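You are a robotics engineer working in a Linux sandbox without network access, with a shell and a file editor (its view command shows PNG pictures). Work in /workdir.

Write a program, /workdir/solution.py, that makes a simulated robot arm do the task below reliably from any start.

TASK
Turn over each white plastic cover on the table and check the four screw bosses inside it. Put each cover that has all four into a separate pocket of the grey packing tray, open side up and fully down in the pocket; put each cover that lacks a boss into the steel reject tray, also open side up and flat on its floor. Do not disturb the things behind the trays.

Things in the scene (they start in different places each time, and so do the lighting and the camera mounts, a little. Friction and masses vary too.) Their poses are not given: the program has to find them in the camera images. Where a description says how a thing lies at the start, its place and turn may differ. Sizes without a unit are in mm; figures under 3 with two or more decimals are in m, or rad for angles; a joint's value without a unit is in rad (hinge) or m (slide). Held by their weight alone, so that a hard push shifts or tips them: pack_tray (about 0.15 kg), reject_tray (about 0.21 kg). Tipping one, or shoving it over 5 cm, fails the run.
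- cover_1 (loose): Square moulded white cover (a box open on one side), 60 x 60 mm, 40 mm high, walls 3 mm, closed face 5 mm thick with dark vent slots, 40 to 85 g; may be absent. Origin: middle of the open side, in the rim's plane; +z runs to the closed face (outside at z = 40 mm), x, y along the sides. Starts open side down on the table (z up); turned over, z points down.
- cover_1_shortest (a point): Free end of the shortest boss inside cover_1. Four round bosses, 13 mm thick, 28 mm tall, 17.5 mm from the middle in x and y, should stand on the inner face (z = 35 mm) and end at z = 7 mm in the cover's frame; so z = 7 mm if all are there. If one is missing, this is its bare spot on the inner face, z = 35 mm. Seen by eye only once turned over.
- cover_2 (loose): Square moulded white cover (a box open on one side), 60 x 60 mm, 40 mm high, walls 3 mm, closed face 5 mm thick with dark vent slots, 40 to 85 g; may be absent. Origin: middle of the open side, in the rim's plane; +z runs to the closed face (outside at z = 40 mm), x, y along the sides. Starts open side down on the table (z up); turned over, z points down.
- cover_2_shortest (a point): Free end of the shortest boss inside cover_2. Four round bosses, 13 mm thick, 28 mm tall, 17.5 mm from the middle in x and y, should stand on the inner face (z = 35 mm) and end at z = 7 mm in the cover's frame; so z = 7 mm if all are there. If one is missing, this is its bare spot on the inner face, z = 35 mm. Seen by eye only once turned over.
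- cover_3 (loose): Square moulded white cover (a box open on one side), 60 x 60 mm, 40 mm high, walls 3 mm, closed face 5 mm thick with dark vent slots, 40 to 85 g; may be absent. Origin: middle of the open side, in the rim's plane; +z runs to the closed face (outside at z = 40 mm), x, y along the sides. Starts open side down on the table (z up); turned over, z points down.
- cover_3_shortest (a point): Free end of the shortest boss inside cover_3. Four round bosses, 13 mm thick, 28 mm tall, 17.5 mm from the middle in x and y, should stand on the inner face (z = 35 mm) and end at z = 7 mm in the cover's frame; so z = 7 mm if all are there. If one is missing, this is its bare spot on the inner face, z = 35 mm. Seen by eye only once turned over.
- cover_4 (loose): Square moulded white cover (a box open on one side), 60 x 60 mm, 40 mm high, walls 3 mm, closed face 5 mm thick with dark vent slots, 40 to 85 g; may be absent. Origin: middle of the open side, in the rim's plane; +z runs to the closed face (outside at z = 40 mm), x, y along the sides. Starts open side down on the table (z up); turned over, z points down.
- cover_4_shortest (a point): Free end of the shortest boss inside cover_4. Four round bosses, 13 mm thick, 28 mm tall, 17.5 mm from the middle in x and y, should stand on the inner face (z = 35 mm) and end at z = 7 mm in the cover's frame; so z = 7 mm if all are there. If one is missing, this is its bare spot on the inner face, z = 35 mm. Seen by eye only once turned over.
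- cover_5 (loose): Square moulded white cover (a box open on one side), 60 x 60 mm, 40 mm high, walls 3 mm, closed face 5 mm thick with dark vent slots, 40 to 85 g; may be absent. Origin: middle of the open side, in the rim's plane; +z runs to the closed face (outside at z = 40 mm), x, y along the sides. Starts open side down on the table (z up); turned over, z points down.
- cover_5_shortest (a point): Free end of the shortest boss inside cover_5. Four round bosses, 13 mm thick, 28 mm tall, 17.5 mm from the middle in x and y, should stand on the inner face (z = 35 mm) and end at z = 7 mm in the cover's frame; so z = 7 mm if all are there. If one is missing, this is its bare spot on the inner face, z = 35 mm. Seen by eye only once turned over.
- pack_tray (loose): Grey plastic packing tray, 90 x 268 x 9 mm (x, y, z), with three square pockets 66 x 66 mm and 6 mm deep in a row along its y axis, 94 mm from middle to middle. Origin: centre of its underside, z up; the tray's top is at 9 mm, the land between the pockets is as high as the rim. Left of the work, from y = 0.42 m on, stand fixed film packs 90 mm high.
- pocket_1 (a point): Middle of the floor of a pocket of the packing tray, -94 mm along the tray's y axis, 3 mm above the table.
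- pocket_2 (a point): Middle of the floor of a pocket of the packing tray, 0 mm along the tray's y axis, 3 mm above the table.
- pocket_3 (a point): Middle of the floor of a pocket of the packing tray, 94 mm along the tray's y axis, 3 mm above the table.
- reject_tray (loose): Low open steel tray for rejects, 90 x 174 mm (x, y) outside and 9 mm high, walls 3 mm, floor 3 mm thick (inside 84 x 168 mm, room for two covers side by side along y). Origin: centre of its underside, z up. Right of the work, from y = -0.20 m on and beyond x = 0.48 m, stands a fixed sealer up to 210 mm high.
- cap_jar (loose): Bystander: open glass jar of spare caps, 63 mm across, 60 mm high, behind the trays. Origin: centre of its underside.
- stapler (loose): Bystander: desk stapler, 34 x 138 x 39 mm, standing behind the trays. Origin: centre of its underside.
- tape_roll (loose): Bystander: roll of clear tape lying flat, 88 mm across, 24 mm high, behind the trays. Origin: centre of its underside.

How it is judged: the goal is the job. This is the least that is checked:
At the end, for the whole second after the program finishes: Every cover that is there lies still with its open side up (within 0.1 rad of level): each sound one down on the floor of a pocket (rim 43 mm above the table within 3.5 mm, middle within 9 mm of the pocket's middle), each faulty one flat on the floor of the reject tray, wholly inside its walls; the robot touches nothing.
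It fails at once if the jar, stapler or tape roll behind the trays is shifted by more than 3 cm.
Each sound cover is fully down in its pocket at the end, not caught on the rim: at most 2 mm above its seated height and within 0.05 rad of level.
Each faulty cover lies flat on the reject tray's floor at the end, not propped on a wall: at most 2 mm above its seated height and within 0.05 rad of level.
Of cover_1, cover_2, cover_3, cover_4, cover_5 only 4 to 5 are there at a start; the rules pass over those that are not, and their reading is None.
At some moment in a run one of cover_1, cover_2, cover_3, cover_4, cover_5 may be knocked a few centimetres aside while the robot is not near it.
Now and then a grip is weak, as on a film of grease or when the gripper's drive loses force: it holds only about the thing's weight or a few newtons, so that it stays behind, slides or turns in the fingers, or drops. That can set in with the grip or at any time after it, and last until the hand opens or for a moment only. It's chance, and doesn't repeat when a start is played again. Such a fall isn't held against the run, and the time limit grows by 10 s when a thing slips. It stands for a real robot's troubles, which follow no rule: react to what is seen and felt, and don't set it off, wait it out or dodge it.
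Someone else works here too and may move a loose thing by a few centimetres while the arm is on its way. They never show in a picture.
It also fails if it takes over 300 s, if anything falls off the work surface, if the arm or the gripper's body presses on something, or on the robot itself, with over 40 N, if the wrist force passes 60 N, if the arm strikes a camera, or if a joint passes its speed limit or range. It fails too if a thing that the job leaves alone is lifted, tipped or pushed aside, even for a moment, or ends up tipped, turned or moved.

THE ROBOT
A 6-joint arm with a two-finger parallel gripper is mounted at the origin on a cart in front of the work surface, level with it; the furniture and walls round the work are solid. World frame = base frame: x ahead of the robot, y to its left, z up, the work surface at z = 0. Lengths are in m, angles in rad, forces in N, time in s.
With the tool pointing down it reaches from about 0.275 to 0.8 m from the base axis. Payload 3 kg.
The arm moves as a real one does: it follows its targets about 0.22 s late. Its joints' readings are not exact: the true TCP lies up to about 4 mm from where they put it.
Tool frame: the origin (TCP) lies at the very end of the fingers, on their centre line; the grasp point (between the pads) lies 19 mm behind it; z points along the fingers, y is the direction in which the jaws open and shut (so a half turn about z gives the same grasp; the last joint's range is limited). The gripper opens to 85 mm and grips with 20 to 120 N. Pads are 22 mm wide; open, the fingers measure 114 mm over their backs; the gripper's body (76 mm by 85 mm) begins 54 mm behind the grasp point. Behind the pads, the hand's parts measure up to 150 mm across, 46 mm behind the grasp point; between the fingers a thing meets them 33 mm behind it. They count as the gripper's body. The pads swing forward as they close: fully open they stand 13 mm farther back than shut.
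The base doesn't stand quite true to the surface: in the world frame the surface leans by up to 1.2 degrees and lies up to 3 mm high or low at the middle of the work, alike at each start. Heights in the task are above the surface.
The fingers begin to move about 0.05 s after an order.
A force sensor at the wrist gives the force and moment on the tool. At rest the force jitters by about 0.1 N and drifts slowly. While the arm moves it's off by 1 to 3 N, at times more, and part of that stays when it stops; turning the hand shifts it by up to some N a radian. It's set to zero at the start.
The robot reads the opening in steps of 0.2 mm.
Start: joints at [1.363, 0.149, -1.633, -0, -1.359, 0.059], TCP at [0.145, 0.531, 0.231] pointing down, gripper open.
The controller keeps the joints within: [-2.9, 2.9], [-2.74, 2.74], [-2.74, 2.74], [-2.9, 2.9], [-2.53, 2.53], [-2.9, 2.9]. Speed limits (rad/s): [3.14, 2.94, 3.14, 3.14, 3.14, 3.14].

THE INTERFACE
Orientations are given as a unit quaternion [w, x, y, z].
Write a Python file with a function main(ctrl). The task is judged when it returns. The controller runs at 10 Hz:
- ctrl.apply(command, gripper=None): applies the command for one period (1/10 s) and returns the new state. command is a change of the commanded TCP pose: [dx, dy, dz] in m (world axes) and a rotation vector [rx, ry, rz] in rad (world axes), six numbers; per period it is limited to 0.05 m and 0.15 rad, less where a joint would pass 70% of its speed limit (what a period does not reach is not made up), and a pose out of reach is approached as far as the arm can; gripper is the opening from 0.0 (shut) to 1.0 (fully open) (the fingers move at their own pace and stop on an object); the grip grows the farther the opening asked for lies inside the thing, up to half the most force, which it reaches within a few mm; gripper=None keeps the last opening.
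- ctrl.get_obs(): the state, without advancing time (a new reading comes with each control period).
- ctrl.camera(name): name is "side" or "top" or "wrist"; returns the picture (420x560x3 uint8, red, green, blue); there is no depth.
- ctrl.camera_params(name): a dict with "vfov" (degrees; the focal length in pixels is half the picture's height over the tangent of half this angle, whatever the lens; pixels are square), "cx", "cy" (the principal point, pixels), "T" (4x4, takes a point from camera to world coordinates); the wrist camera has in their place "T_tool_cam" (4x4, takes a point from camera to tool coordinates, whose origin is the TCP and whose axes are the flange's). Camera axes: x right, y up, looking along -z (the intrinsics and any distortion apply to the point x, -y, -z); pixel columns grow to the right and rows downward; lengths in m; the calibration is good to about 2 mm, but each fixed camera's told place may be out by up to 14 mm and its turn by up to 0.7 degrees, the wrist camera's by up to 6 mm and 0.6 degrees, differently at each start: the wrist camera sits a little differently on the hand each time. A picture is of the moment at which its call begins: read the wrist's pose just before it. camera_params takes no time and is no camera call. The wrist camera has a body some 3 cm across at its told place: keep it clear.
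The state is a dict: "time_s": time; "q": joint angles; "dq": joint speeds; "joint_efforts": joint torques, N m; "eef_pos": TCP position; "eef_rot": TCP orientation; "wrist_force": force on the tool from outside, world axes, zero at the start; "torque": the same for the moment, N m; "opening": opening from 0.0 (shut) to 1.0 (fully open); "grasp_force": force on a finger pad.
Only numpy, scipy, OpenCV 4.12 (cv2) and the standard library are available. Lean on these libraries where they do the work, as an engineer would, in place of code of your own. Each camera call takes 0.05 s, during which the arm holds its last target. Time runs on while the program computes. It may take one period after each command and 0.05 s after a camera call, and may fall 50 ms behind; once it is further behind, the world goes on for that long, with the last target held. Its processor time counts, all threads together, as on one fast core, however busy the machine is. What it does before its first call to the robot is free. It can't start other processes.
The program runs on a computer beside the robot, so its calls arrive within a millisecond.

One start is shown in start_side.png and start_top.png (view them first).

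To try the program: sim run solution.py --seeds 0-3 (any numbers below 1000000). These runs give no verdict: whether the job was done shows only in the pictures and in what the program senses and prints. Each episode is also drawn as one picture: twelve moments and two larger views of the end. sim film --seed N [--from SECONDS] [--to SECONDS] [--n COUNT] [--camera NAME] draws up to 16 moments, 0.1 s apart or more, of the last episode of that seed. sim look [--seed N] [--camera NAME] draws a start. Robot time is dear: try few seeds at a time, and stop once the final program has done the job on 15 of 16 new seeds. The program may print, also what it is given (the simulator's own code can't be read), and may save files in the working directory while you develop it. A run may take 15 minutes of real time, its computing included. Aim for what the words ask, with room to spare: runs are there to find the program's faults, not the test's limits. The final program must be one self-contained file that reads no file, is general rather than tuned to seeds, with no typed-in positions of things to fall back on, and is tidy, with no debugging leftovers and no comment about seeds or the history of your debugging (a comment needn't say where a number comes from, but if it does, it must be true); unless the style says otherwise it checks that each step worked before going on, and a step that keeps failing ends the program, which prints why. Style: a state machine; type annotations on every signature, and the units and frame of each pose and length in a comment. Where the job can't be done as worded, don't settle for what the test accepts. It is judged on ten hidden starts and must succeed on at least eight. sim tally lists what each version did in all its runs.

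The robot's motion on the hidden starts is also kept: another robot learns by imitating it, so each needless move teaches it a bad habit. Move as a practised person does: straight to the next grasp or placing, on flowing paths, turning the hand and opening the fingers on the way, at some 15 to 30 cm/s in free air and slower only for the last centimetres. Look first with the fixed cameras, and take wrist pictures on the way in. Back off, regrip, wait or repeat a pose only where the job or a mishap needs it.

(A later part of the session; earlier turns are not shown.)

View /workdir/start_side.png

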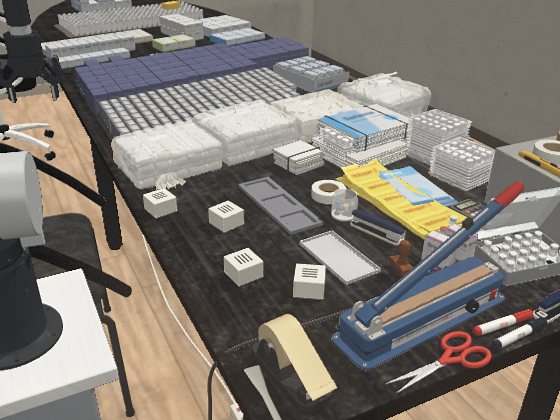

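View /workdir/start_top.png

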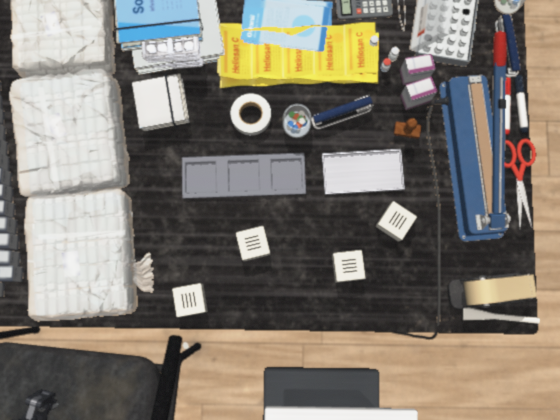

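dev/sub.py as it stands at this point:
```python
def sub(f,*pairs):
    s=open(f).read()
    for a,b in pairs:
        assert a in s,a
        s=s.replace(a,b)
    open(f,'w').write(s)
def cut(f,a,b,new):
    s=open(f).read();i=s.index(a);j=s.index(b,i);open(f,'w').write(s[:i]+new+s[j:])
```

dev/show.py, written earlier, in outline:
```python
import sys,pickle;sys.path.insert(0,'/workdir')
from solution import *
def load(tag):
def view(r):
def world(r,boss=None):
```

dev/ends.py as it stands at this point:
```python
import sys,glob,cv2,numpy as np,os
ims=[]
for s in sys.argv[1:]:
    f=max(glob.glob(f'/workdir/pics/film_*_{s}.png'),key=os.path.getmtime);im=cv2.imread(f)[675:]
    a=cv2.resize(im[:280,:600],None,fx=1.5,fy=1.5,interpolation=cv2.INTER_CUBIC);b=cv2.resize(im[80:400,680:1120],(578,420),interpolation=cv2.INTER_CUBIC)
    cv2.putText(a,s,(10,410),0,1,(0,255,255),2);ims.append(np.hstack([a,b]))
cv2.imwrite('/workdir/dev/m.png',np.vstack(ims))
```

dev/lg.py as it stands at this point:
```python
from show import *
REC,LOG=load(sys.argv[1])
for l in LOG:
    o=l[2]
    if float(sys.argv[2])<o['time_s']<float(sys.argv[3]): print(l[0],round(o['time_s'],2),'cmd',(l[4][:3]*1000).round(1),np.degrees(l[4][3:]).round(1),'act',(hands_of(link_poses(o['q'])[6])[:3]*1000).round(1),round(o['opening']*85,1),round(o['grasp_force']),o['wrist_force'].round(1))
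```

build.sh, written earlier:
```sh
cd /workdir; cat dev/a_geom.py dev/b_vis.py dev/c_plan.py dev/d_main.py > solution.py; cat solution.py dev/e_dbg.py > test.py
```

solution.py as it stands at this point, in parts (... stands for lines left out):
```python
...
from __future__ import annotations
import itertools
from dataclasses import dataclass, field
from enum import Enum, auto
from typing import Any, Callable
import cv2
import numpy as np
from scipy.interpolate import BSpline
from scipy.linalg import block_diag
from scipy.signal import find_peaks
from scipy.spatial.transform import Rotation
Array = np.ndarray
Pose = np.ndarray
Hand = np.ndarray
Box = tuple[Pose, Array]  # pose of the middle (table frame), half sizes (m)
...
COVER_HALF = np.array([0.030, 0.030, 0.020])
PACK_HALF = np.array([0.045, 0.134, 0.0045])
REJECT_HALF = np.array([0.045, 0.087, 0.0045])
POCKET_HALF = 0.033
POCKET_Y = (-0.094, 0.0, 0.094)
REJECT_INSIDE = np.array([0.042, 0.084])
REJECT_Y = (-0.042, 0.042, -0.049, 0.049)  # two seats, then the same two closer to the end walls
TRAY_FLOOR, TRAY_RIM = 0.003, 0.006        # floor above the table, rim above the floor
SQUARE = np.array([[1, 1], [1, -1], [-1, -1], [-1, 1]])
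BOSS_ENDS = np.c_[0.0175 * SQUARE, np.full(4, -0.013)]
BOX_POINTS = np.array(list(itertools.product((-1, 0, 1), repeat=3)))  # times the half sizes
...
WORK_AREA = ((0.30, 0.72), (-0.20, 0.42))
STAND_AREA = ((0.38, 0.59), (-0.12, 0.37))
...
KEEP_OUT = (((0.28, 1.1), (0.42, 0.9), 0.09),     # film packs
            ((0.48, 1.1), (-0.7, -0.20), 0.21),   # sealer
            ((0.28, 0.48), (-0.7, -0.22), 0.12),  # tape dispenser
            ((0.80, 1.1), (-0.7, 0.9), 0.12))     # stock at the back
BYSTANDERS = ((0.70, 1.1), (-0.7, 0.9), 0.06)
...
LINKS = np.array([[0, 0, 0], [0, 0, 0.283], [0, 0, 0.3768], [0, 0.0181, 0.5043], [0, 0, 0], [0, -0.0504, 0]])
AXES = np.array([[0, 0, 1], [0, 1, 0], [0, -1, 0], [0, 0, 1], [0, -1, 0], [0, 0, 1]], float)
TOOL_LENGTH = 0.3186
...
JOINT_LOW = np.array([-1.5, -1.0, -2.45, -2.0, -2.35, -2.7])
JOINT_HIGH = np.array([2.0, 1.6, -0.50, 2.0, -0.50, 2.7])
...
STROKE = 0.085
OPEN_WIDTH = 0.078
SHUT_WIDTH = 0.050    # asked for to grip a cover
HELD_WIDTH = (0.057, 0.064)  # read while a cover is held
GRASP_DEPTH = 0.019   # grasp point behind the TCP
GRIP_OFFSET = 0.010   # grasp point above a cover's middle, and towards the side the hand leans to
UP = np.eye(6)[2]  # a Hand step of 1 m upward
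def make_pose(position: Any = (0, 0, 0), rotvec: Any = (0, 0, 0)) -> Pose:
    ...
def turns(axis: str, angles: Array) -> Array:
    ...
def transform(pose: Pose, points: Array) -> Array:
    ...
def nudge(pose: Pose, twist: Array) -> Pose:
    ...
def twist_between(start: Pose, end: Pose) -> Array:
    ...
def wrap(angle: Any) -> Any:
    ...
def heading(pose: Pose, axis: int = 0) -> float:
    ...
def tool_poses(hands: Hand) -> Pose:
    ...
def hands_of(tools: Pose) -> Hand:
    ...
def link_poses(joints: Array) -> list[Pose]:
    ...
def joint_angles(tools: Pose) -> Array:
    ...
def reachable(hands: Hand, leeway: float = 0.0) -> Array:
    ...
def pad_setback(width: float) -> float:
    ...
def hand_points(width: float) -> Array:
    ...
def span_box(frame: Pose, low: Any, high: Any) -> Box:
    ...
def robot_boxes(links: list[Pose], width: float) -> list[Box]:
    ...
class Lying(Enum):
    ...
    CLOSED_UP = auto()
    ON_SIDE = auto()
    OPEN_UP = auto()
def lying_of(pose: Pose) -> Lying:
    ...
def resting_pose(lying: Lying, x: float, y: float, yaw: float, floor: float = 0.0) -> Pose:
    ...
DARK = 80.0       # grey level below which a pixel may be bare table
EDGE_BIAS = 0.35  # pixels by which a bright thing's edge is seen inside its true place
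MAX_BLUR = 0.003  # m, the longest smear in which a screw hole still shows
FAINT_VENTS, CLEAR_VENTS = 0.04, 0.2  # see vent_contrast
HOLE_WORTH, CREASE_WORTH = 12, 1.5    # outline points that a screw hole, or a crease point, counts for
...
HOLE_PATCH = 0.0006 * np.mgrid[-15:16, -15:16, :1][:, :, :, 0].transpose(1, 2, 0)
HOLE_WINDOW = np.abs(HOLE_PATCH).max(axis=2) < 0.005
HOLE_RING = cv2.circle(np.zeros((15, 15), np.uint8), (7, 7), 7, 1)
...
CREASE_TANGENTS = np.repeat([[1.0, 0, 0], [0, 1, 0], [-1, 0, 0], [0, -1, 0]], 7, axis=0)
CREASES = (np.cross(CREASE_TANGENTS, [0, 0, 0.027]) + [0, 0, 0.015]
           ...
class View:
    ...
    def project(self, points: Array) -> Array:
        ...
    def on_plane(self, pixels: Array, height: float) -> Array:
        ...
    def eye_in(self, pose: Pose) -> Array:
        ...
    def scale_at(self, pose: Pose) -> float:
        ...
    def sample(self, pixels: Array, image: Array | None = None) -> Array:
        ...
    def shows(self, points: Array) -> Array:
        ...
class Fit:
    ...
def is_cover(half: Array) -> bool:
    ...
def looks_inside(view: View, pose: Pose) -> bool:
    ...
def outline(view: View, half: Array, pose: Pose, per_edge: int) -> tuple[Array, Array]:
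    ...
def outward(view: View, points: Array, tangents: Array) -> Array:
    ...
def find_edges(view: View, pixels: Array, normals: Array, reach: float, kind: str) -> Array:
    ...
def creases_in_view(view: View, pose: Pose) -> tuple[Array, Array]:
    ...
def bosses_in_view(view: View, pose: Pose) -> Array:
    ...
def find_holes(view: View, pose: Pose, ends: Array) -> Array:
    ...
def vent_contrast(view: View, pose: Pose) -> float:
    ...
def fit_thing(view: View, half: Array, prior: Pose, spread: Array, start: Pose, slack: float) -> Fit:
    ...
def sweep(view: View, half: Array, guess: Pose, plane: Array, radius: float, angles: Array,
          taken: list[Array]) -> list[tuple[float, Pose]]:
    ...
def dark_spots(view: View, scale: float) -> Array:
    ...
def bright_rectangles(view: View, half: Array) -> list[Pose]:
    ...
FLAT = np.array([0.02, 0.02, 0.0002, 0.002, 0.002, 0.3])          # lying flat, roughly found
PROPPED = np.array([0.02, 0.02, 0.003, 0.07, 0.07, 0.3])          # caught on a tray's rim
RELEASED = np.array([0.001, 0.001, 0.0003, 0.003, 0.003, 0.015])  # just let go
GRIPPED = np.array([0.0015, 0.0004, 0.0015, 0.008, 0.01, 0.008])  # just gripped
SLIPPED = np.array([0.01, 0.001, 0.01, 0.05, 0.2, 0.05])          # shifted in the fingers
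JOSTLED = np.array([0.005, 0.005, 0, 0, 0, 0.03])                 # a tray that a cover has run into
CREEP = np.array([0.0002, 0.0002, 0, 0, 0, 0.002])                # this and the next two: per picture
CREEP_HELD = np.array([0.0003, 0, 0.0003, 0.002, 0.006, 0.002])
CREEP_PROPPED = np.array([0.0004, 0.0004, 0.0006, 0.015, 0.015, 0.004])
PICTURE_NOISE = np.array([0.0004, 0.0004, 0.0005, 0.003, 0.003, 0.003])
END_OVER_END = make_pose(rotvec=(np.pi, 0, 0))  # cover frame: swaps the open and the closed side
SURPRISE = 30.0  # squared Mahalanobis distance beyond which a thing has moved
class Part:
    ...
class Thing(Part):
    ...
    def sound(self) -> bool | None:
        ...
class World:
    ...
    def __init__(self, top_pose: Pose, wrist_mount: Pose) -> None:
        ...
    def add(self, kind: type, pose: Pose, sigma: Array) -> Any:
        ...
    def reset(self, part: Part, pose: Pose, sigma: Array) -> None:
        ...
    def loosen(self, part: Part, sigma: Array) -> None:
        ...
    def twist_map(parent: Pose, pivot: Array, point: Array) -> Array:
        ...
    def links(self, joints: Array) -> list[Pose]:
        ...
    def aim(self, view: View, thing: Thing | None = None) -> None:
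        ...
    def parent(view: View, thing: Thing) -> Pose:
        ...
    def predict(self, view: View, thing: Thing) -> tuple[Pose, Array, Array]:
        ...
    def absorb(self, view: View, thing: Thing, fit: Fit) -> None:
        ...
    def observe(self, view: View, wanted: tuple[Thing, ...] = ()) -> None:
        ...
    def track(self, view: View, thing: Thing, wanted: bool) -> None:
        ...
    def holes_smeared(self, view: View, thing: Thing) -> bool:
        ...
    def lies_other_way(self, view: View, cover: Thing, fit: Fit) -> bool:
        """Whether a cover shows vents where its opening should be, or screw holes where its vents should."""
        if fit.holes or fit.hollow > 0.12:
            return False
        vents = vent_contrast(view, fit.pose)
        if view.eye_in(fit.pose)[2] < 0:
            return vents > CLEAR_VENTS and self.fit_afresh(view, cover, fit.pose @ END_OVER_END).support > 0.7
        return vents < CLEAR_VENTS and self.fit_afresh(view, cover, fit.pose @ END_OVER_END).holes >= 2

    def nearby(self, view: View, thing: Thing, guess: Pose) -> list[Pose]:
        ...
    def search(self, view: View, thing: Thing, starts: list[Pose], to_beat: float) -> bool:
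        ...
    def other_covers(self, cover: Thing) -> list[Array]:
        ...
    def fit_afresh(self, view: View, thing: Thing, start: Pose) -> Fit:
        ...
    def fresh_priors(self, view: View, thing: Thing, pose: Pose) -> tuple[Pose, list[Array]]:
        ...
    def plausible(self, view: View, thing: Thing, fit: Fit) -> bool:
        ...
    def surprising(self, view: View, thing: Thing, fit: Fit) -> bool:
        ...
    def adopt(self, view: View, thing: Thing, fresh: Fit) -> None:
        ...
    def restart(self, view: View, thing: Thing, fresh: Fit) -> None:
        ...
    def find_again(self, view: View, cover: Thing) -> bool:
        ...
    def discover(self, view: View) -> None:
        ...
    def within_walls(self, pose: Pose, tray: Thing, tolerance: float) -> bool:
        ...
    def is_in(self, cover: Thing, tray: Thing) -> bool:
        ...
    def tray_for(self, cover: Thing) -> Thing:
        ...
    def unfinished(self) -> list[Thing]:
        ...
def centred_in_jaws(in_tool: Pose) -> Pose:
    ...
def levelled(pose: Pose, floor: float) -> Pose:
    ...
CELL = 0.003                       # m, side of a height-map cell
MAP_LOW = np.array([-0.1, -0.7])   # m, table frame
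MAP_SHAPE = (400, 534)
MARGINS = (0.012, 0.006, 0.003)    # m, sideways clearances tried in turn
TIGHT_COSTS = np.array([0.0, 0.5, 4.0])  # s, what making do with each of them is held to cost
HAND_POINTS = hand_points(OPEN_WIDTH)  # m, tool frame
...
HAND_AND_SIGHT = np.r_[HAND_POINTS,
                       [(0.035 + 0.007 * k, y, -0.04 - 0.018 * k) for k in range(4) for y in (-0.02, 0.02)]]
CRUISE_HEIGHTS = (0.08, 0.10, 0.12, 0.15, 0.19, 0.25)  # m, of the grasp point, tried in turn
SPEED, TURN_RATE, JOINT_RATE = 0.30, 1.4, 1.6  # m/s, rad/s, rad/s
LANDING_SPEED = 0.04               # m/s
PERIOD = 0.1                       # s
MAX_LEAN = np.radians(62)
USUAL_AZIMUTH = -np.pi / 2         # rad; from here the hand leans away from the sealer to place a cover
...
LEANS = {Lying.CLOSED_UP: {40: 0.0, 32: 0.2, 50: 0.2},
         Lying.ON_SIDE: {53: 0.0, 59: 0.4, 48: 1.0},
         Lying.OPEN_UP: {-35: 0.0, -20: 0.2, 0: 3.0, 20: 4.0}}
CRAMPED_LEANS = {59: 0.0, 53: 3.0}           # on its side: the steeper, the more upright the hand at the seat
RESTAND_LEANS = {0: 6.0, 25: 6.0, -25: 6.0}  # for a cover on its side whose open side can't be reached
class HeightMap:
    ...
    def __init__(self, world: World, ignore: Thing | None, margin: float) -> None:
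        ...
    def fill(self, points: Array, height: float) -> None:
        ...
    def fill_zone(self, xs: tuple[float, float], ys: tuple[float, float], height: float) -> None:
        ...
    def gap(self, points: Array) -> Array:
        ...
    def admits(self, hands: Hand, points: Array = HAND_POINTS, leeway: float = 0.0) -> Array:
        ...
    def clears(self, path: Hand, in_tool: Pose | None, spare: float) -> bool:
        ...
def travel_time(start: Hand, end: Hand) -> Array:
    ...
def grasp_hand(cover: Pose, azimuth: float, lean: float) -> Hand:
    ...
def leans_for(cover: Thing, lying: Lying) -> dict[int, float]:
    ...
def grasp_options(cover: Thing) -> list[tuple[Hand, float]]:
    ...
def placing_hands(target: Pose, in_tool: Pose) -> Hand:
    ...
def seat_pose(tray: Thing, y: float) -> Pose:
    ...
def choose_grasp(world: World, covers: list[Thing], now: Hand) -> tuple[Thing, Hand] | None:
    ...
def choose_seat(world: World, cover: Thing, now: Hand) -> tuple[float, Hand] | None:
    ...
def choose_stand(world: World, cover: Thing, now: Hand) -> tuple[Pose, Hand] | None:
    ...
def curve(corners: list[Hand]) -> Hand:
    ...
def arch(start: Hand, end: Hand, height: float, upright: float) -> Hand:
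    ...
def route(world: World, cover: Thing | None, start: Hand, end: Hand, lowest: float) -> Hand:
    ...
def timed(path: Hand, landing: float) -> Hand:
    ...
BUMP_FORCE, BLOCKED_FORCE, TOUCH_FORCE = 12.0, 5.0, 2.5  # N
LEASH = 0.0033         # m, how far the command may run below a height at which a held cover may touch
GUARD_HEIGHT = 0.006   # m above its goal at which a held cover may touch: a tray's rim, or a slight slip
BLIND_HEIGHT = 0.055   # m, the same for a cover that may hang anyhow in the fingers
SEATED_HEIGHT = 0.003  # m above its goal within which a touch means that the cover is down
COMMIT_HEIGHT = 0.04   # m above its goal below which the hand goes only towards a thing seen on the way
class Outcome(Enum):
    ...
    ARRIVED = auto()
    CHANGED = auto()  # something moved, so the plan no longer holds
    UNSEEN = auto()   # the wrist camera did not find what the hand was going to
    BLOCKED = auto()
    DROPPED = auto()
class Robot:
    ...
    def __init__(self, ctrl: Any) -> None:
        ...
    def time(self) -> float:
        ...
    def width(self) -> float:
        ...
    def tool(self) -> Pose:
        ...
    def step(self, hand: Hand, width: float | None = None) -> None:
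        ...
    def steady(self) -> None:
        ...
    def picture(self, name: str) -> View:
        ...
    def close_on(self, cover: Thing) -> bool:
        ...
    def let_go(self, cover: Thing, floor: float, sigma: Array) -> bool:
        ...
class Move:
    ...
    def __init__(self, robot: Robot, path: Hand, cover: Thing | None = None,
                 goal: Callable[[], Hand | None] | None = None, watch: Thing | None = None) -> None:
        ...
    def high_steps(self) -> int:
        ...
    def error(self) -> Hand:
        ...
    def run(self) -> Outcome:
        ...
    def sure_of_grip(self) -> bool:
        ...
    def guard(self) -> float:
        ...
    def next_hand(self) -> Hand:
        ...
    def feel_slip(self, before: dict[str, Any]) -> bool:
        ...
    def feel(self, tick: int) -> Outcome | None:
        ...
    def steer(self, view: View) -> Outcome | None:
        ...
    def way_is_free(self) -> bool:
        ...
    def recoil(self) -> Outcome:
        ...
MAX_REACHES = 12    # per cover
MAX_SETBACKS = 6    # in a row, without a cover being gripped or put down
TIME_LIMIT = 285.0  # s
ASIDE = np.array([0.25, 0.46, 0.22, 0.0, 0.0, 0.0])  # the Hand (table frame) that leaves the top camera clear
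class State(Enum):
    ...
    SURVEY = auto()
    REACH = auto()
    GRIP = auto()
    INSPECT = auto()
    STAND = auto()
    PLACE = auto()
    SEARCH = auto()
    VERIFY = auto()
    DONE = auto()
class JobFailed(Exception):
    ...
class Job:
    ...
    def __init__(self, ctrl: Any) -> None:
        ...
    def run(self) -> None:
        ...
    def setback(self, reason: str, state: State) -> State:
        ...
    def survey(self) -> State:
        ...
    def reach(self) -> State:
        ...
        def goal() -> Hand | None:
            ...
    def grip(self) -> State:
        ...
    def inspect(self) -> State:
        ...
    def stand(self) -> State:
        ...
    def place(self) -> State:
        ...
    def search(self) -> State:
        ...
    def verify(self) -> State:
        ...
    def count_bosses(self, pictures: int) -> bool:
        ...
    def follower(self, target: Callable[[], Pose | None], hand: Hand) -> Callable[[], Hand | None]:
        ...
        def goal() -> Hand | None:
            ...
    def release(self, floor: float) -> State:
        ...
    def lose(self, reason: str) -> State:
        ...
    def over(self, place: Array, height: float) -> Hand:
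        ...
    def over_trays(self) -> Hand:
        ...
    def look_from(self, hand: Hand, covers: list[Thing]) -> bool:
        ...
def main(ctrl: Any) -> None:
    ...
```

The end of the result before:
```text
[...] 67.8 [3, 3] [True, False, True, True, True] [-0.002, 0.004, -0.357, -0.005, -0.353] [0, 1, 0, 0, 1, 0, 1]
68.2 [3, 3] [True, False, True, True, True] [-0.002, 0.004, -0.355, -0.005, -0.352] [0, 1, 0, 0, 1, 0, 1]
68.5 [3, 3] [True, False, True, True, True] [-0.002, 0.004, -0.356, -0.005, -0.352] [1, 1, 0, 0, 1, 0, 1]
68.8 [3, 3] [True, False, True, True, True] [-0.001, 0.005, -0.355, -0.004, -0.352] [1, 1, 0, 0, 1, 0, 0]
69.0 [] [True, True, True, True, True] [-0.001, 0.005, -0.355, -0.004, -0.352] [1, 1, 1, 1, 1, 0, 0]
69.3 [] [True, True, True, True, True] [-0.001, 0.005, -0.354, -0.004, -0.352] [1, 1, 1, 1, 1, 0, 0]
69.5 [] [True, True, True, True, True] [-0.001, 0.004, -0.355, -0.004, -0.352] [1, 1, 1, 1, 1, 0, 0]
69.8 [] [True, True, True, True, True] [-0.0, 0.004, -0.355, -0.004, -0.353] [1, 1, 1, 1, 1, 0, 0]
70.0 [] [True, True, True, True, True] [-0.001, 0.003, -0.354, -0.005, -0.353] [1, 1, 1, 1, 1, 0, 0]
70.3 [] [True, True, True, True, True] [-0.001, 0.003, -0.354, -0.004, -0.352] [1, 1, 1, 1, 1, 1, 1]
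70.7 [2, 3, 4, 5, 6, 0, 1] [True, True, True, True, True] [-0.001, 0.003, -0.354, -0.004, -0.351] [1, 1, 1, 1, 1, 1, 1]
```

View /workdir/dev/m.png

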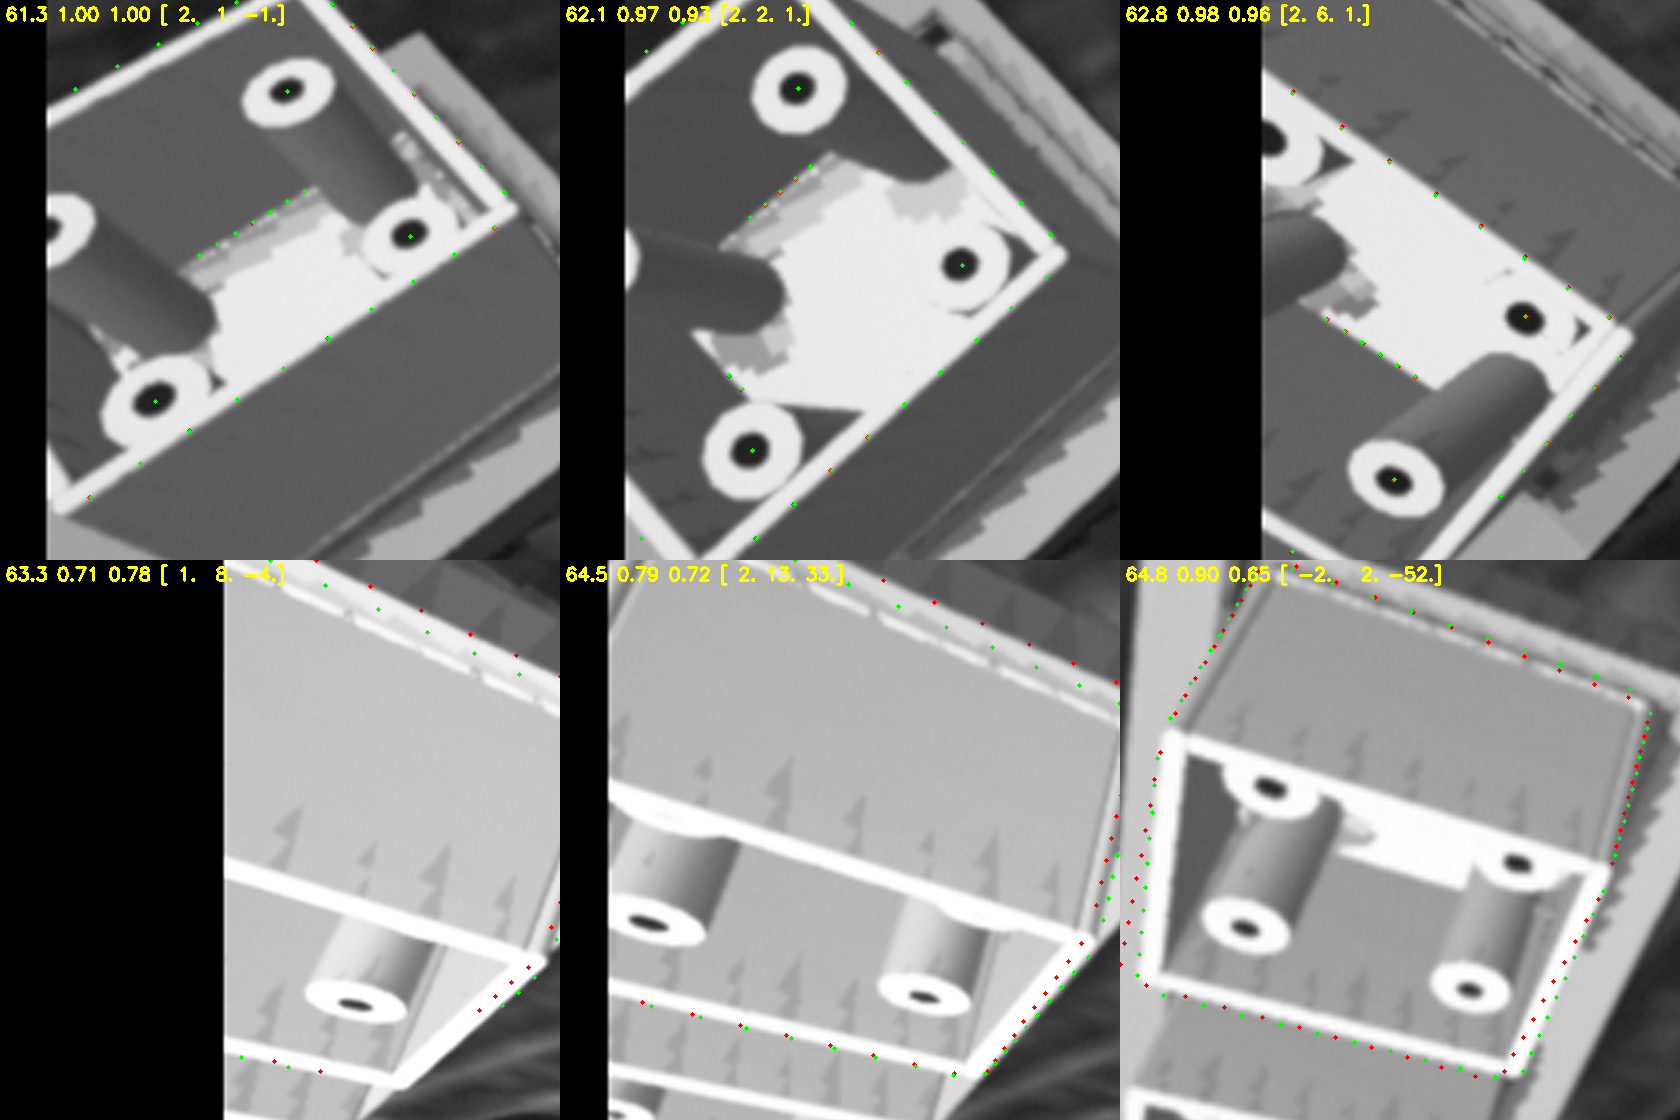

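```bash
cd /workdir/dev && export OPENBLAS_NUM_THREADS=1 && cat > e6.py <<'E'
from sub import *
sub('b_vis.py',("""        if view.eye_in(fit.pose)[2] < 0:
            return vents > CLEAR_VENTS and self.fit_afresh(view, cover, fit.pose @ END_OVER_END).support > 0.7
        return vents < CLEAR_VENTS and self.fit_afresh(view, cover, fit.pose @ END_OVER_END).holes >= 2
""","""        flipped = fit.pose @ END_OVER_END
        if looks_inside(view, fit.pose):
            return vents > CLEAR_VENTS and self.fit_afresh(view, cover, flipped).support > 0.7
        return looks_inside(view, flipped) and vents < CLEAR_VENTS and self.fit_afresh(view, cover, flipped).holes >= 2
"""))
E
python3 e6.py && sh build.sh && cat > rp5.py <<'E'
from show import *
import glob,os
def replay(tag):
    REC,LOG=load(tag);W,_=world(REC[0]);ev=[]
    def low(view,c,f):
        x=World.lies_other_way(W,view,c,f)
        if x: ev.append(('flip',round(view.time,1),W.covers.index(c)))
        return x
    W.lies_other_way=low;was={}
    for r in REC:
        W0,wanted=world(r)
        for a,b in zip(W.covers,W0.covers):
            if a.held!=b.held:
                a.held=b.held;a.missed=b.missed;a.askew&=a.held;W.reset(a,b.pose,GRIPPED if b.held else RELEASED)
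        v=view(r);W.observe(v,tuple(W.parts[W0.parts.index(w)] for w in wanted))
        for c in W.covers:
            i=any(W.is_in(c,t) for t in W.trays)
            if was.get(c) and not i: ev.append(('out',round(v.time,1),W.covers.index(c)))
            was[c]=i
    print(tag,ev,[np.bincount(c.boss_counts,minlength=5)[2:].tolist() for c in W.covers])
for t in sys.argv[1:]: replay(t)
E
echo 3745_1518 3593_1585 3795_1447 3490_1427 3528_1443 3754_1501 3687_1392 3830_1392 3793_1471 3562_1462 3604_1295 3747_1548 3864_1526 3785_1364 3768_1354 3619_1417 | xargs -n4 -P4 python3 rp5.py; cd ..; awk 'length>120' solution.py
```

```text
3864_1526 [] [[1, 30, 0], [0, 0, 19], [0, 0, 15], [0, 0, 16]]
3785_1364 [] [[0, 0, 15], [0, 15, 0], [0, 0, 15], [0, 0, 13]]
3768_1354 [] [[0, 0, 14], [0, 0, 12], [0, 10, 0], [0, 30, 0]]
3619_1417 [] [[0, 19, 0], [0, 0, 17], [0, 1, 16], [1, 19, 0], [0, 0, 33]]
3528_1443 [] [[0, 0, 12], [0, 14, 0], [0, 0, 11], [0, 0, 20]]
3754_1501 [] [[0, 0, 16], [0, 0, 15], [0, 28, 0], [0, 1, 15], [1, 31, 0]]
3687_1392 [] [[0, 15, 0], [0, 1, 27], [0, 16, 0], [0, 0, 11]]
3830_1392 [] [[0, 0, 23], [0, 0, 18], [0, 13, 0], [0, 0, 21], [0, 22, 0]]
3793_1471 [] [[0, 0, 22], [0, 0, 34], [0, 14, 0], [1, 22, 0], [0, 0, 17]]
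3562_1462 [] [[0, 0, 20], [0, 15, 0], [0, 0, 23], [0, 24, 0]]
3604_1295 [('out', 79.7, 3)] [[0, 0, 13], [2, 29, 0], [0, 0, 16], [0, 0, 46], [0, 22, 0]]
3747_1548 [('out', 54.9, 2)] [[0, 0, 20], [0, 2, 23], [0, 33, 0], [0, 25, 0]]
3745_1518 [] [[0, 0, 16], [0, 0, 35], [0, 15, 0], [0, 0, 18], [0, 28, 0]]
3593_1585 [] [[0, 1, 34], [0, 18, 0], [0, 0, 18], [0, 31, 0], [0, 0, 17]]
3795_1447 [] [[0, 20, 0], [0, 0, 15], [0, 29, 0], [0, 0, 15]]
3490_1427 [] [[0, 0, 11], [0, 14, 0], [0, 18, 0], [0, 0, 14], [0, 0, 11]]
```

```bash
cd /workdir/dev && export OPENBLAS_NUM_THREADS=1 && python3 replay.py 3747_1548 | grep -v pitch | cut -c1-160 & cd /workdir/dev && python3 replay.py 3604_1295 | grep -v pitch | cut -c1-160; wait
```

```text
  39.0 reach restart 4 held=False d=[-0.  7.  0. -3. -2. -6.] sup=0.94 sh=1.00 holes=3 
  51.9 verify restart 4 held=False d=[-13.  -7.   0.  -2.  -1.  11.] sup=0.98 sh=1.00 holes=3 
  55.7 place restart 4 held=True d=[-0.  1. -4. 38.  2. -5.] sup=0.91 sh=0.70 holes=3 
3747_1548 maha [0.279 0.972 3.447] support [0.87  0.971 1.   ] cpu 0.014 0.158
   [array([ 0,  0, 20]), array([ 0,  2, 23]), array([ 0, 33,  0]), array([ 0, 25,  0])] [-0.001 -0.001  0.001  0.002  0.     0.002] [-0.004  0.008  1.     0.   
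    True [ 0.2  0.5 18. ]    True [  0.5 -93.8  18.1]    True [ 0.4 44.9 18.6]    True [  1.  -38.9  18.4]
  15.0 stand restart 5 held=True d=[ 1. -2. -8. -0. -3. -4.] sup=1.00 sh=0.62 holes=0 
  21.9 reach restart 4 held=False d=[ 5. 23.  0. -1.  1.  5.] sup=1.00 sh=0.75 holes=0 
  22.2 reach restart 4 held=False d=[10. 43.  0. -0.  1. -2.] sup=1.00 sh=0.53 holes=0 
  32.1 search restart 3 held=False d=[ -6. -13.   0.  -0.   1.  22.] sup=1.00 sh=0.87 holes=0 
3604_1295 maha [0.247 0.947 2.823] support [0.844 0.976 1.   ] cpu 0.014 0.134
   [array([ 0,  0, 13]), array([ 2, 29,  0]), array([ 0,  0, 16]), array([ 0,  0, 46]), array([ 0, 22,  0])] [-0.002  0.     0.003  0.002 -0.001  0.002] [-0.004
    True [ 0.4  2.2 17.7]    True [ 0.1 42.7 18.5]    True [ 0.9 92.7 17.9]    True [ -0.1 -93.4  17.8]    True [ -0.1 -41.4  18.3]
```

```bash
cd /workdir && md5sum solution.py; sim run solution.py --seeds 300-303 2>&1 | cut -c1-220; python3 dev/ends.py 300 301 302 303
```

View /workdir/dev/m.png

```text
d5b1b42a3eb0c7b07159c557326064df  solution.py
seed 300: ran (64.58 s, 0.13 s of it while the program computed)
  peaks (forces smoothed over 0.04 s; joint_speed as a share of its limit): {'wrist_N': 16.94, 'joint_speed': 0.47}; upsets: ['cover_1 was moved 15 mm at 13.1 s']
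  printed:
    3.5 s: the cover slipped out of the fingers
    15.6 s: placed a faulty cover
    27.9 s: placed a sound cover
    41.9 s: placed a sound cover
    47.0 s: the cover slipped out of the fingers
    60.9 s: placed a faulty cover
    Done at 63.2 s: 2 packed, 2 rejected.
seed 301: ran (70.65 s, 0.15 s of it while the program computed)
  peaks (forces smoothed over 0.04 s; joint_speed as a share of its limit): {'wrist_N': 13.64, 'joint_speed': 0.47}; upsets: ['cover_1 was moved 23 mm at 12.5 s']
  printed:
    1.5 s: something moved while the hand was on its way
    14.6 s: placed a faulty cover
    26.2 s: placed a sound cover
    38.0 s: placed a faulty cover
    50.4 s: placed a sound cover
    66.5 s: placed a sound cover
    Done at 69.2 s: 3 packed, 2 rejected.
seed 302: ran (65.65 s, 0.15 s of it while the program computed)
  peaks (forces smoothed over 0.04 s; joint_speed as a share of its limit): {'wrist_N': 14.18, 'joint_speed': 0.48}; upsets: ['cover_1 was moved 35 mm at 1.8 s']
  printed:
    11.8 s: placed a sound cover
    23.6 s: placed a sound cover
    35.3 s: placed a faulty cover
    47.2 s: placed a faulty cover
    61.5 s: placed a sound cover
    Done at 64.2 s: 3 packed, 2 rejected.
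seed 303: ran (60.08 s, 0.13 s of it while the program computed)
  peaks (forces smoothed over 0.04 s; joint_speed as a share of its limit): {'wrist_N': 11.77, 'joint_speed': 0.48}
  printed:
    5.1 s: the cover slipped out of the fingers
    17.3 s: placed a sound cover
    28.9 s: placed a faulty cover
    40.9 s: placed a sound cover
    56.1 s: placed a sound cover
    Done at 58.7 s: 3 packed, 1 rejected.
seed 300 drawn, picture: /workdir/pics/film_45_300.png
seed 301 drawn, picture: /workdir/pics/film_45_301.png
seed 302 drawn, picture: /workdir/pics/film_45_302.png
seed 303 drawn, picture: /workdir/pics/film_45_303.png
4 run
```

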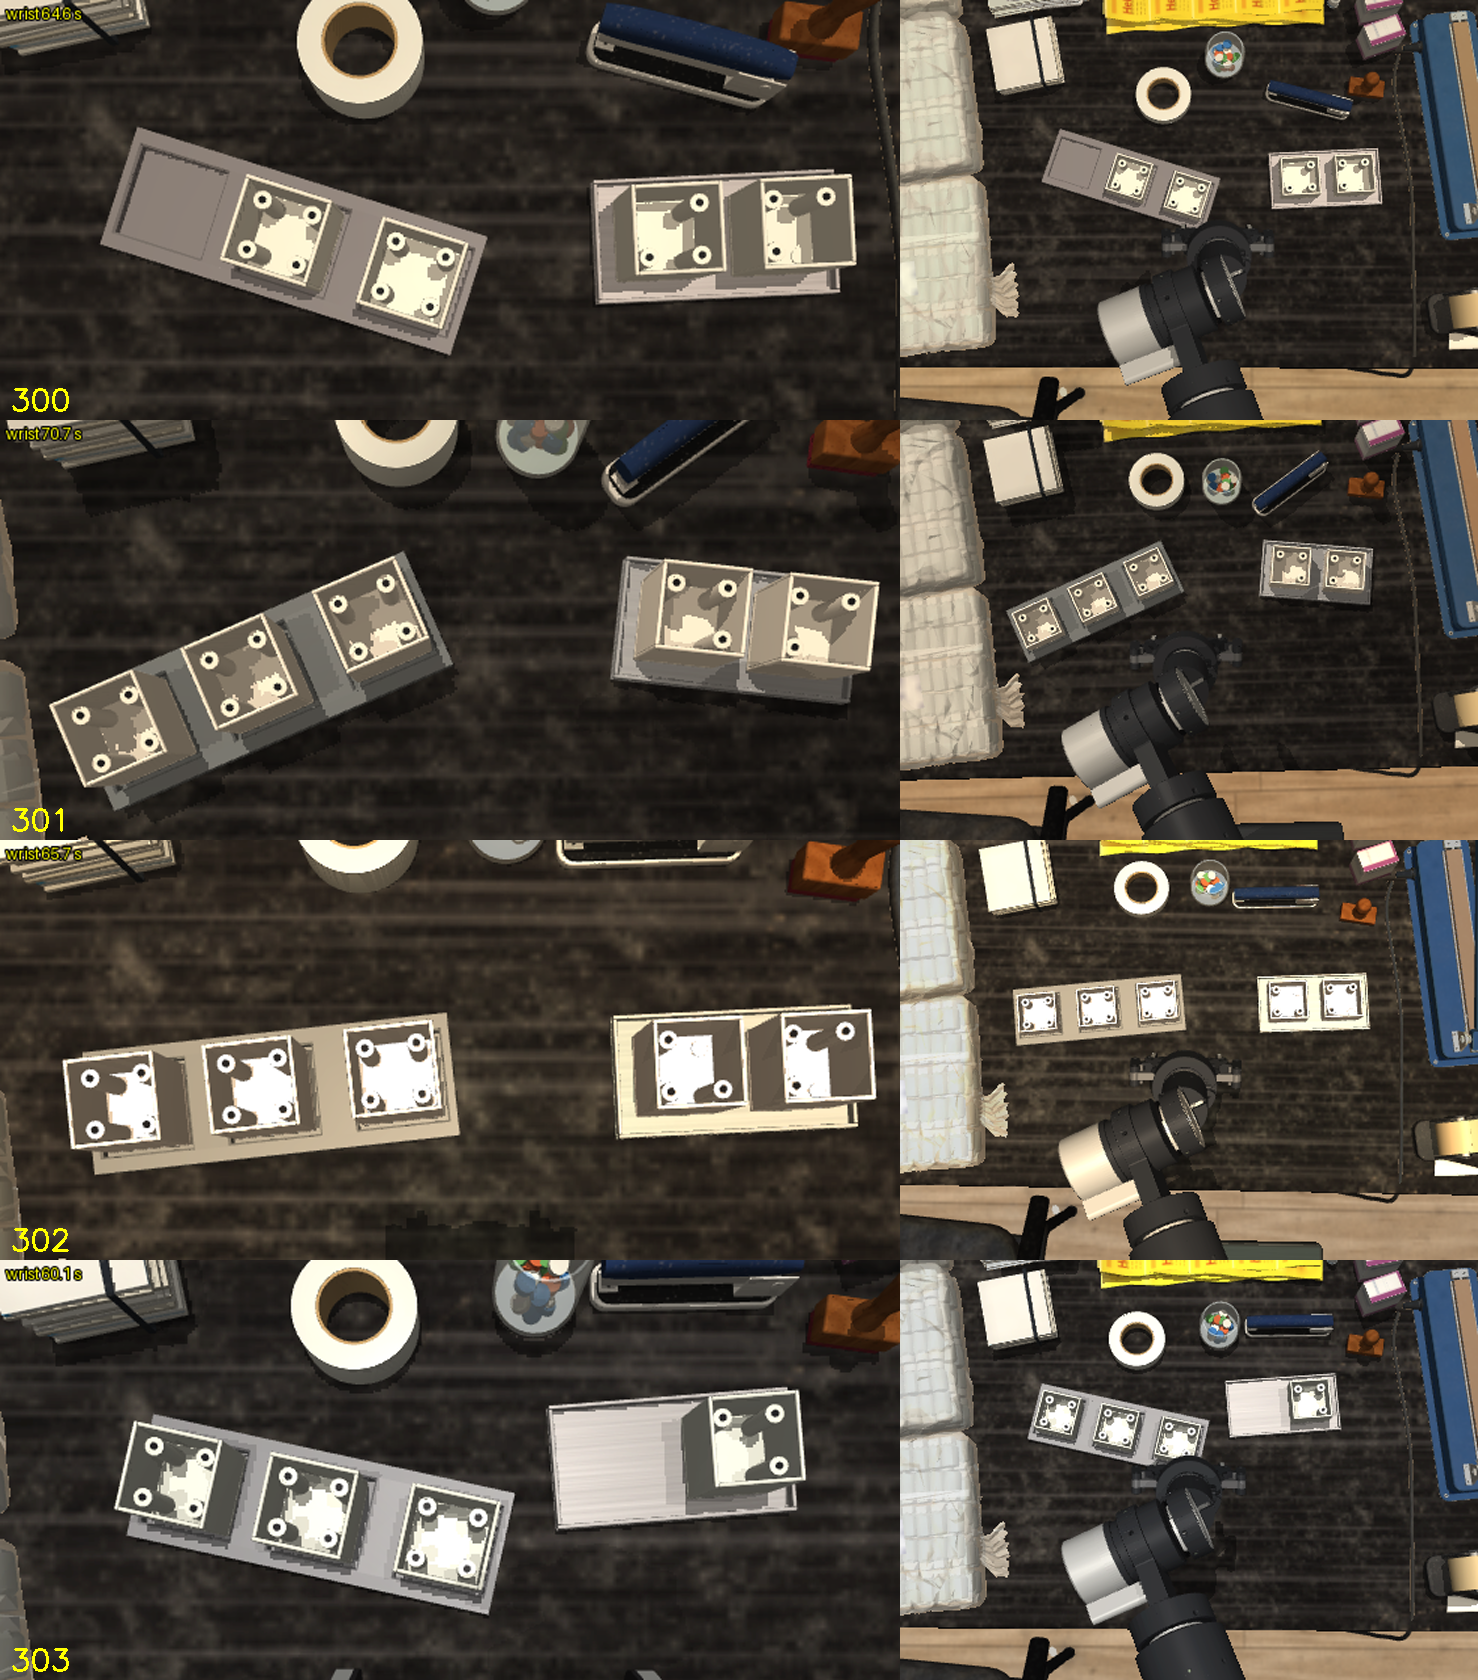

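```bash
cd /workdir/dev && export OPENBLAS_NUM_THREADS=1 && python3 lg.py 3593_1585 26.9 28.4 | cut -c1-130; echo; python3 lg.py 3593_1585 42.7 44 | cut -c1-130; echo; python3 lg.py 3528_1443 16.3 17.8 | cut -c1-130; echo; python3 lg.py 3785_1364 2.9 4.4 | cut -c1-130;  echo normal; python3 lg.py 3593_1585 14.6 16.5 | cut -c1-130; cat > wk.py <<'E'
from show import *
for tag in sys.argv[1:]:
    REC,LOG=load(tag);ev=[];last=-9
    for a,b in zip(LOG,LOG[1:]):
        if b[0] in('stand','place') and b[2]['opening']*85<64 and a[0]==b[0] and (b[2]['grasp_force']<45) and b[2]['time_s']-last>2: ev.append((b[0],round(b[2]['time_s'],1),round(b[2]['grasp_force'])));last=b[2]['time_s']
    print(tag,ev)
E
python3 wk.py 3745_1518 3593_1585 3795_1447 3490_1427 3528_1443 3754_1501 3687_1392 3830_1392 3793_1471 3562_1462 3604_1295 3747_1548 3864_1526 3785_1364 3768_1354 3619_1417
```

```text
reach 26.99 cmd [496.5 112.6  29.6] [-82.1  40.   -0.1] act [495.  113.8  33.7] 78.0 0 [ 0.2 -0.2  0.4]
reach 27.14 cmd [496.5 112.8  29.6] [-82.1  40.   -0. ] act [495.  113.4  31.2] 78.0 0 [ 0.2 -0.   0.4]
grip 27.24 cmd [496.5 112.8  29.6] [-82.1  40.   -0. ] act [494.9 113.4  30.6] 72.3 0 [-0.2  0.2  0.4]
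grip 27.34 cmd [496.5 112.8  29.6] [-82.1  40.   -0. ] act [495.  113.4  30.5] 58.9 65 [-7.3  3.2 17. ]
stand 27.44 cmd [496.5 112.8  29.6] [-82.1  40.   -0. ] act [495.1 113.5  30.5] 58.9 65 [-1.6 -2.3 13.4]
stand 27.59 cmd [496.6 113.1  37. ] [-82.1  39.4  -0. ] act [494.7 113.3  31.1] 58.9 64 [-0.5  0.4 -1.4]
stand 27.69 cmd [497.3 114.4  51.2] [-81.8  36.3  -0. ] act [493.5 111.6  36.6] 59.6 9 [-1.1 -0.1 -1.3]
stand 27.84 cmd [498.7 116.3  66.7] [-81.5  31.   -0.2] act [495.3 112.9  53.3] 59.6 5 [ 0.3 -1.   0.2]
stand 27.94 cmd [500.5 119.1  73.4] [-80.9  23.7  -0.3] act [496.  114.4  61. ] 53.8 0 [ 0.2 -1.   0.2]
stand 28.04 cmd [501.9 123.2  75.2] [-80.5  18.1  -0.6] act [496.7 116.5  66.5] 55.9 0 [-0.2  1.1  1. ]
stand 28.14 cmd [497.9 114.   81.6] [-82.   29.7  -1. ] act [497.6 118.2  71.6] 70.2 0 [0.  1.7 0.7]
stand 28.24 cmd [497.9 114.   81.6] [-82.   29.7  -1. ] act [494.  118.6  75.1] 78.0 0 [ 0.1  0.3 -0.2]
search 28.34 cmd [497.9 114.   81.6] [-82.   29.7  -1. ] act [493.2 116.6  78.4] 78.0 0 [-0.5 -0.4 -0. ]

reach 42.74 cmd [486.8 -11.2  29.8] [-110.6   32.     0. ] act [485.9  -9.6  34.3] 78.0 0 [-0.3  0.   0.2]
reach 42.84 cmd [486.8 -11.2  29.8] [-110.6   32.     0. ] act [485.5  -9.9  32.5] 78.0 0 [ 0.3  0.1 -0.1]
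grip 42.94 cmd [486.8 -10.9  29.8] [-110.6   32.     0. ] act [485.5 -10.   31.8] 72.3 0 [-0.4  0.   0.2]
grip 43.04 cmd [486.8 -10.9  29.8] [-110.6   32.     0. ] act [485.5 -10.   31.8] 58.9 63 [-9.3  3.  19.9]
stand 43.14 cmd [486.8 -10.9  29.8] [-110.6   32.     0. ] act [485.7 -10.   31.8] 58.9 65 [-1.6 -4.  19.3]
stand 43.29 cmd [487.1  -9.7  37.6] [-110.4   31.3    0. ] act [485.5 -10.7  32.4] 59.3 28 [ 0.1  0.  -1. ]
stand 43.39 cmd [488.   -4.9  51.4] [-109.8   28.6    0. ] act [485.3 -10.4  37.8] 59.6 4 [ 0.7 -0.7 -1.1]
stand 43.54 cmd [489.9   3.5  66.7] [-108.8   24.2   -0.2] act [483.8  -2.7  51.4] 59.6 2 [-0.8 -1.1  1.1]
stand 43.64 cmd [492.3  14.8  72.8] [-107.4   18.2   -0.5] act [482.9   4.5  57.6] 55.0 0 [-0.4 -0.5  0.3]
stand 43.74 cmd [494.8  29.   74.7] [-106.    12.3   -0.5] act [484.3  13.   62.5] 56.1 0 [1.7 1.8 0.3]
stand 43.84 cmd [484.8   3.7  77.3] [-109.5   23.    -1.3] act [484.5  16.2  67.1] 70.2 0 [ 0.1  3.4 -0.1]
stand 43.94 cmd [484.8   3.7  77.3] [-109.5   23.    -1.3] act [485.3  13.3  72.9] 78.0 0 [0.1 0.3 0. ]

reach 16.37 cmd [470.2  49.2  32. ] [-71.3  32.    0. ] act [470.9  50.4  39.7] 78.0 0 [ 0.6  0.1 -0. ]
reach 16.47 cmd [470.2  49.2  30. ] [-71.4  32.    0. ] act [470.5  49.9  35.5] 78.0 0 [-0.8  0.3  0.1]
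reach 16.62 cmd [470.1  49.3  30. ] [-71.5  32.    0. ] act [470.3  49.5  32.7] 78.0 0 [-0.2  0.5 -0. ]
grip 16.72 cmd [470.1  49.3  30. ] [-71.5  32.    0. ] act [470.1  49.4  32.1] 72.3 0 [-0.3  0.1  0.4]
grip 16.82 cmd [470.1  49.3  30. ] [-71.5  32.    0. ] act [470.2  49.3  32.1] 58.9 64 [-8.2  1.6 21.3]
stand 16.92 cmd [470.1  49.3  30. ] [-71.5  32.    0. ] act [470.3  49.4  32. ] 58.9 65 [ 0.3 -2.9 21.3]
stand 17.07 cmd [470.8  49.9  37.7] [-71.5  31.3   0. ] act [469.9  49.4  32.7] 58.9 64 [-0.1 -0.4 -1.7]
stand 17.17 cmd [473.9  52.9  51.9] [-71.6  28.1   0. ] act [469.7  49.   38.2] 59.6 3 [ 0.  -1.8 -0.6]
stand 17.32 cmd [479.4  58.6  67.6] [-71.8  22.4  -0.2] act [474.9  53.   54.8] 59.6 1 [-0.2  0.3  0.7]
stand 17.42 cmd [486.7  66.   74.2] [-72.1  15.   -0.3] act [479.   56.9  62.5] 50.1 0 [ 0.4 -0.3  1.1]
stand 17.52 cmd [493.3  74.3  75.7] [-72.5   7.9  -0.3] act [483.5  61.8  67.3] 55.9 0 [1.2 1.4 0.1]
stand 17.62 cmd [479.2  56.8  81.9] [-72.7  21.1  -1. ] act [484.9  64.8  72.2] 70.0 0 [1.7 0.6 0.8]
stand 17.72 cmd [479.2  56.8  81.9] [-72.7  21.1  -1. ] act [478.9  63.8  75.4] 78.0 0 [-0.4 -0.4  0.1]

reach 2.93 cmd [424.1 350.3  36.4] [-53.2  40.    0. ] act [423.1 351.1  43.8] 78.0 0 [-0.5 -0.2 -0.8]
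reach 3.03 cmd [424.2 350.3  31.8] [-53.2  40.   -0. ] act [423.  350.7  37. ] 78.0 0 [-0.5  0.8 -0.2]
reach 3.18 cmd [424.2 350.6  30. ] [-53.2  40.   -0. ] act [423.  350.5  31.4] 78.0 0 [-0.1 -0.  -0.2]
grip 3.28 cmd [424.2 350.6  30. ] [-53.2  40.   -0. ] act [423.  350.4  29.8] 72.3 0 [0.2 0.  0.3]
grip 3.38 cmd [424.2 350.6  30. ] [-53.2  40.   -0. ] act [423.1 350.4  29.6] 58.9 65 [-7.6 -1.  18.2]
stand 3.48 cmd [424.2 350.6  30. ] [-53.2  40.   -0. ] act [423.2 350.5  29.6] 58.9 65 [-0.5 -2.7 13.6]
stand 3.63 cmd [424.7 350.1  37.7] [-53.3  39.3  -0. ] act [422.6 350.1  29.9] 59.6 14 [-0.7  0.7 -1.4]
stand 3.73 cmd [427.3 348.1  51.8] [-54.1  36.2  -0. ] act [424.5 346.1  35.1] 59.6 4 [-0.2 -0.  -0.9]
stand 3.88 cmd [431.9 343.7  67.1] [-55.4  30.5  -0.1] act [429.1 341.8  52. ] 59.3 2 [-1.1  0.1  0. ]
stand 3.98 cmd [438.1 338.2  73.2] [-57.2  23.1  -0.3] act [432.5 338.1  59.6] 50.1 0 [0.  0.4 2.3]
stand 4.08 cmd [443.4 335.8  74.8] [-59.   15.3  -0.3] act [436.3 333.7  64.1] 55.9 0 [-1.  -1.1  1. ]
stand 4.18 cmd [434.  339.3  81.3] [-56.6  29.1  -1.1] act [437.5 334.4  69.7] 70.0 0 [ 1.7 -1.3  1.1]
stand 4.28 cmd [434.  339.3  81.3] [-56.6  29.1  -1.1] act [431.7 336.3  73.4] 78.0 0 [-0.1  0.  -0.1]
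search 4.38 cmd [434.  339.3  81.3] [-56.6  29.1  -1.1] act [430.6 337.1  76.8] 78.0 0 [-0.1 -0.3 -0.3]
normal
reach 14.74 cmd [532.  229.  112.4] [-90.3  31.7  -0. ] act [533.6 230.9 112.8] 78.0 0 [-1.1  0.4  0.1]
reach 14.84 cmd [524.9 232.5  98.8] [-90.5  36.8  -0. ] act [528.1 234.1 108.7] 78.0 0 [ 0.5 -0.6 -0.4]
reach 14.99 cmd [521.  234.4  79.2] [-90.6  39.5  -0. ] act [522.9 238.   95.4] 78.0 0 [1.1 1.  0.5]
reach 15.09 cmd [520.4 234.8  58.6] [-90.6  40.   -0. ] act [521.4 238.9  82. ] 78.0 0 [-0.8  0.3  0.7]
reach 15.24 cmd [520.4 234.8  44.8] [-90.6  40.   -0. ] act [520.4 239.5  61.2] 78.0 0 [0.5 0.  0.3]
reach 15.34 cmd [520.4 234.8  36.1] [-90.6  40.   -0. ] act [520.1 238.8  50.2] 78.0 0 [-0.9  0.5  0.4]
reach 15.49 cmd [520.4 234.8  31.7] [-90.7  40.   -0. ] act [519.1 236.7  37.2] 78.0 0 [ 0.4 -0.3  0.1]
reach 15.59 cmd [520.4 234.8  29.8] [-90.7  40.   -0. ] act [518.9 235.8  32.9] 78.0 0 [ 0.  -0.4 -0.1]
reach 15.74 cmd [520.3 235.   29.8] [-90.7  40.   -0. ] act [519.  235.3  30.2] 78.0 0 [0.1 0.3 0.1]
grip 15.84 cmd [520.3 235.   29.8] [-90.7  40.   -0. ] act [519.  235.2  29.6] 72.3 0 [-0.1  0.2  0.4]
grip 15.94 cmd [520.3 235.   29.8] [-90.7  40.   -0. ] act [519.1 235.1  29.6] 58.9 65 [-7.3  4.3 13.1]
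stand 16.04 cmd [520.3 235.   29.8] [-90.7  40.   -0. ] act [519.2 235.2  29.6] 58.9 65 [-1.1 -2.2 10.8]
stand 16.19 cmd [520.3 235.4  37.5] [-90.6  39.4  -0. ] act [519.2 234.3  30. ] 58.9 64 [ 0.1  0.2 -1.3]
stand 16.29 cmd [520.2 237.1  51.4] [-90.1  36.5  -0. ] act [518.2 232.2  34.5] 58.9 64 [ 0.3  0.2 -0.6]
stand 16.39 cmd [520.  240.1  66.8] [-89.2  31.5  -0.2] act [514.3 233.1  42.7] 58.9 64 [-1.6  0.6 -1.2]
stand 16.49 cmd [519.8 244.2  73.2] [-88.1  24.8  -0.3] act [511.6 235.4  51.6] 58.9 64 [-0.2  0.4 -0.6]
3745_1518 []
3593_1585 [('stand', 27.7, 9), ('stand', 43.3, 28)]
3795_1447 [('stand', 4.1, 12)]
3490_1427 []
3528_1443 [('stand', 17.2, 3)]
3754_1501 [('stand', 41.4, 15), ('stand', 46.2, 9)]
3687_1392 []
3830_1392 []
3793_1471 []
3562_1462 []
3604_1295 [('stand', 14.9, 34), ('stand', 31.4, 33)]
3747_1548 [('place', 55.6, 7)]
3864_1526 [('place', 50.7, 7)]
3785_1364 [('stand', 3.6, 14)]
3768_1354 []
3619_1417 []
```

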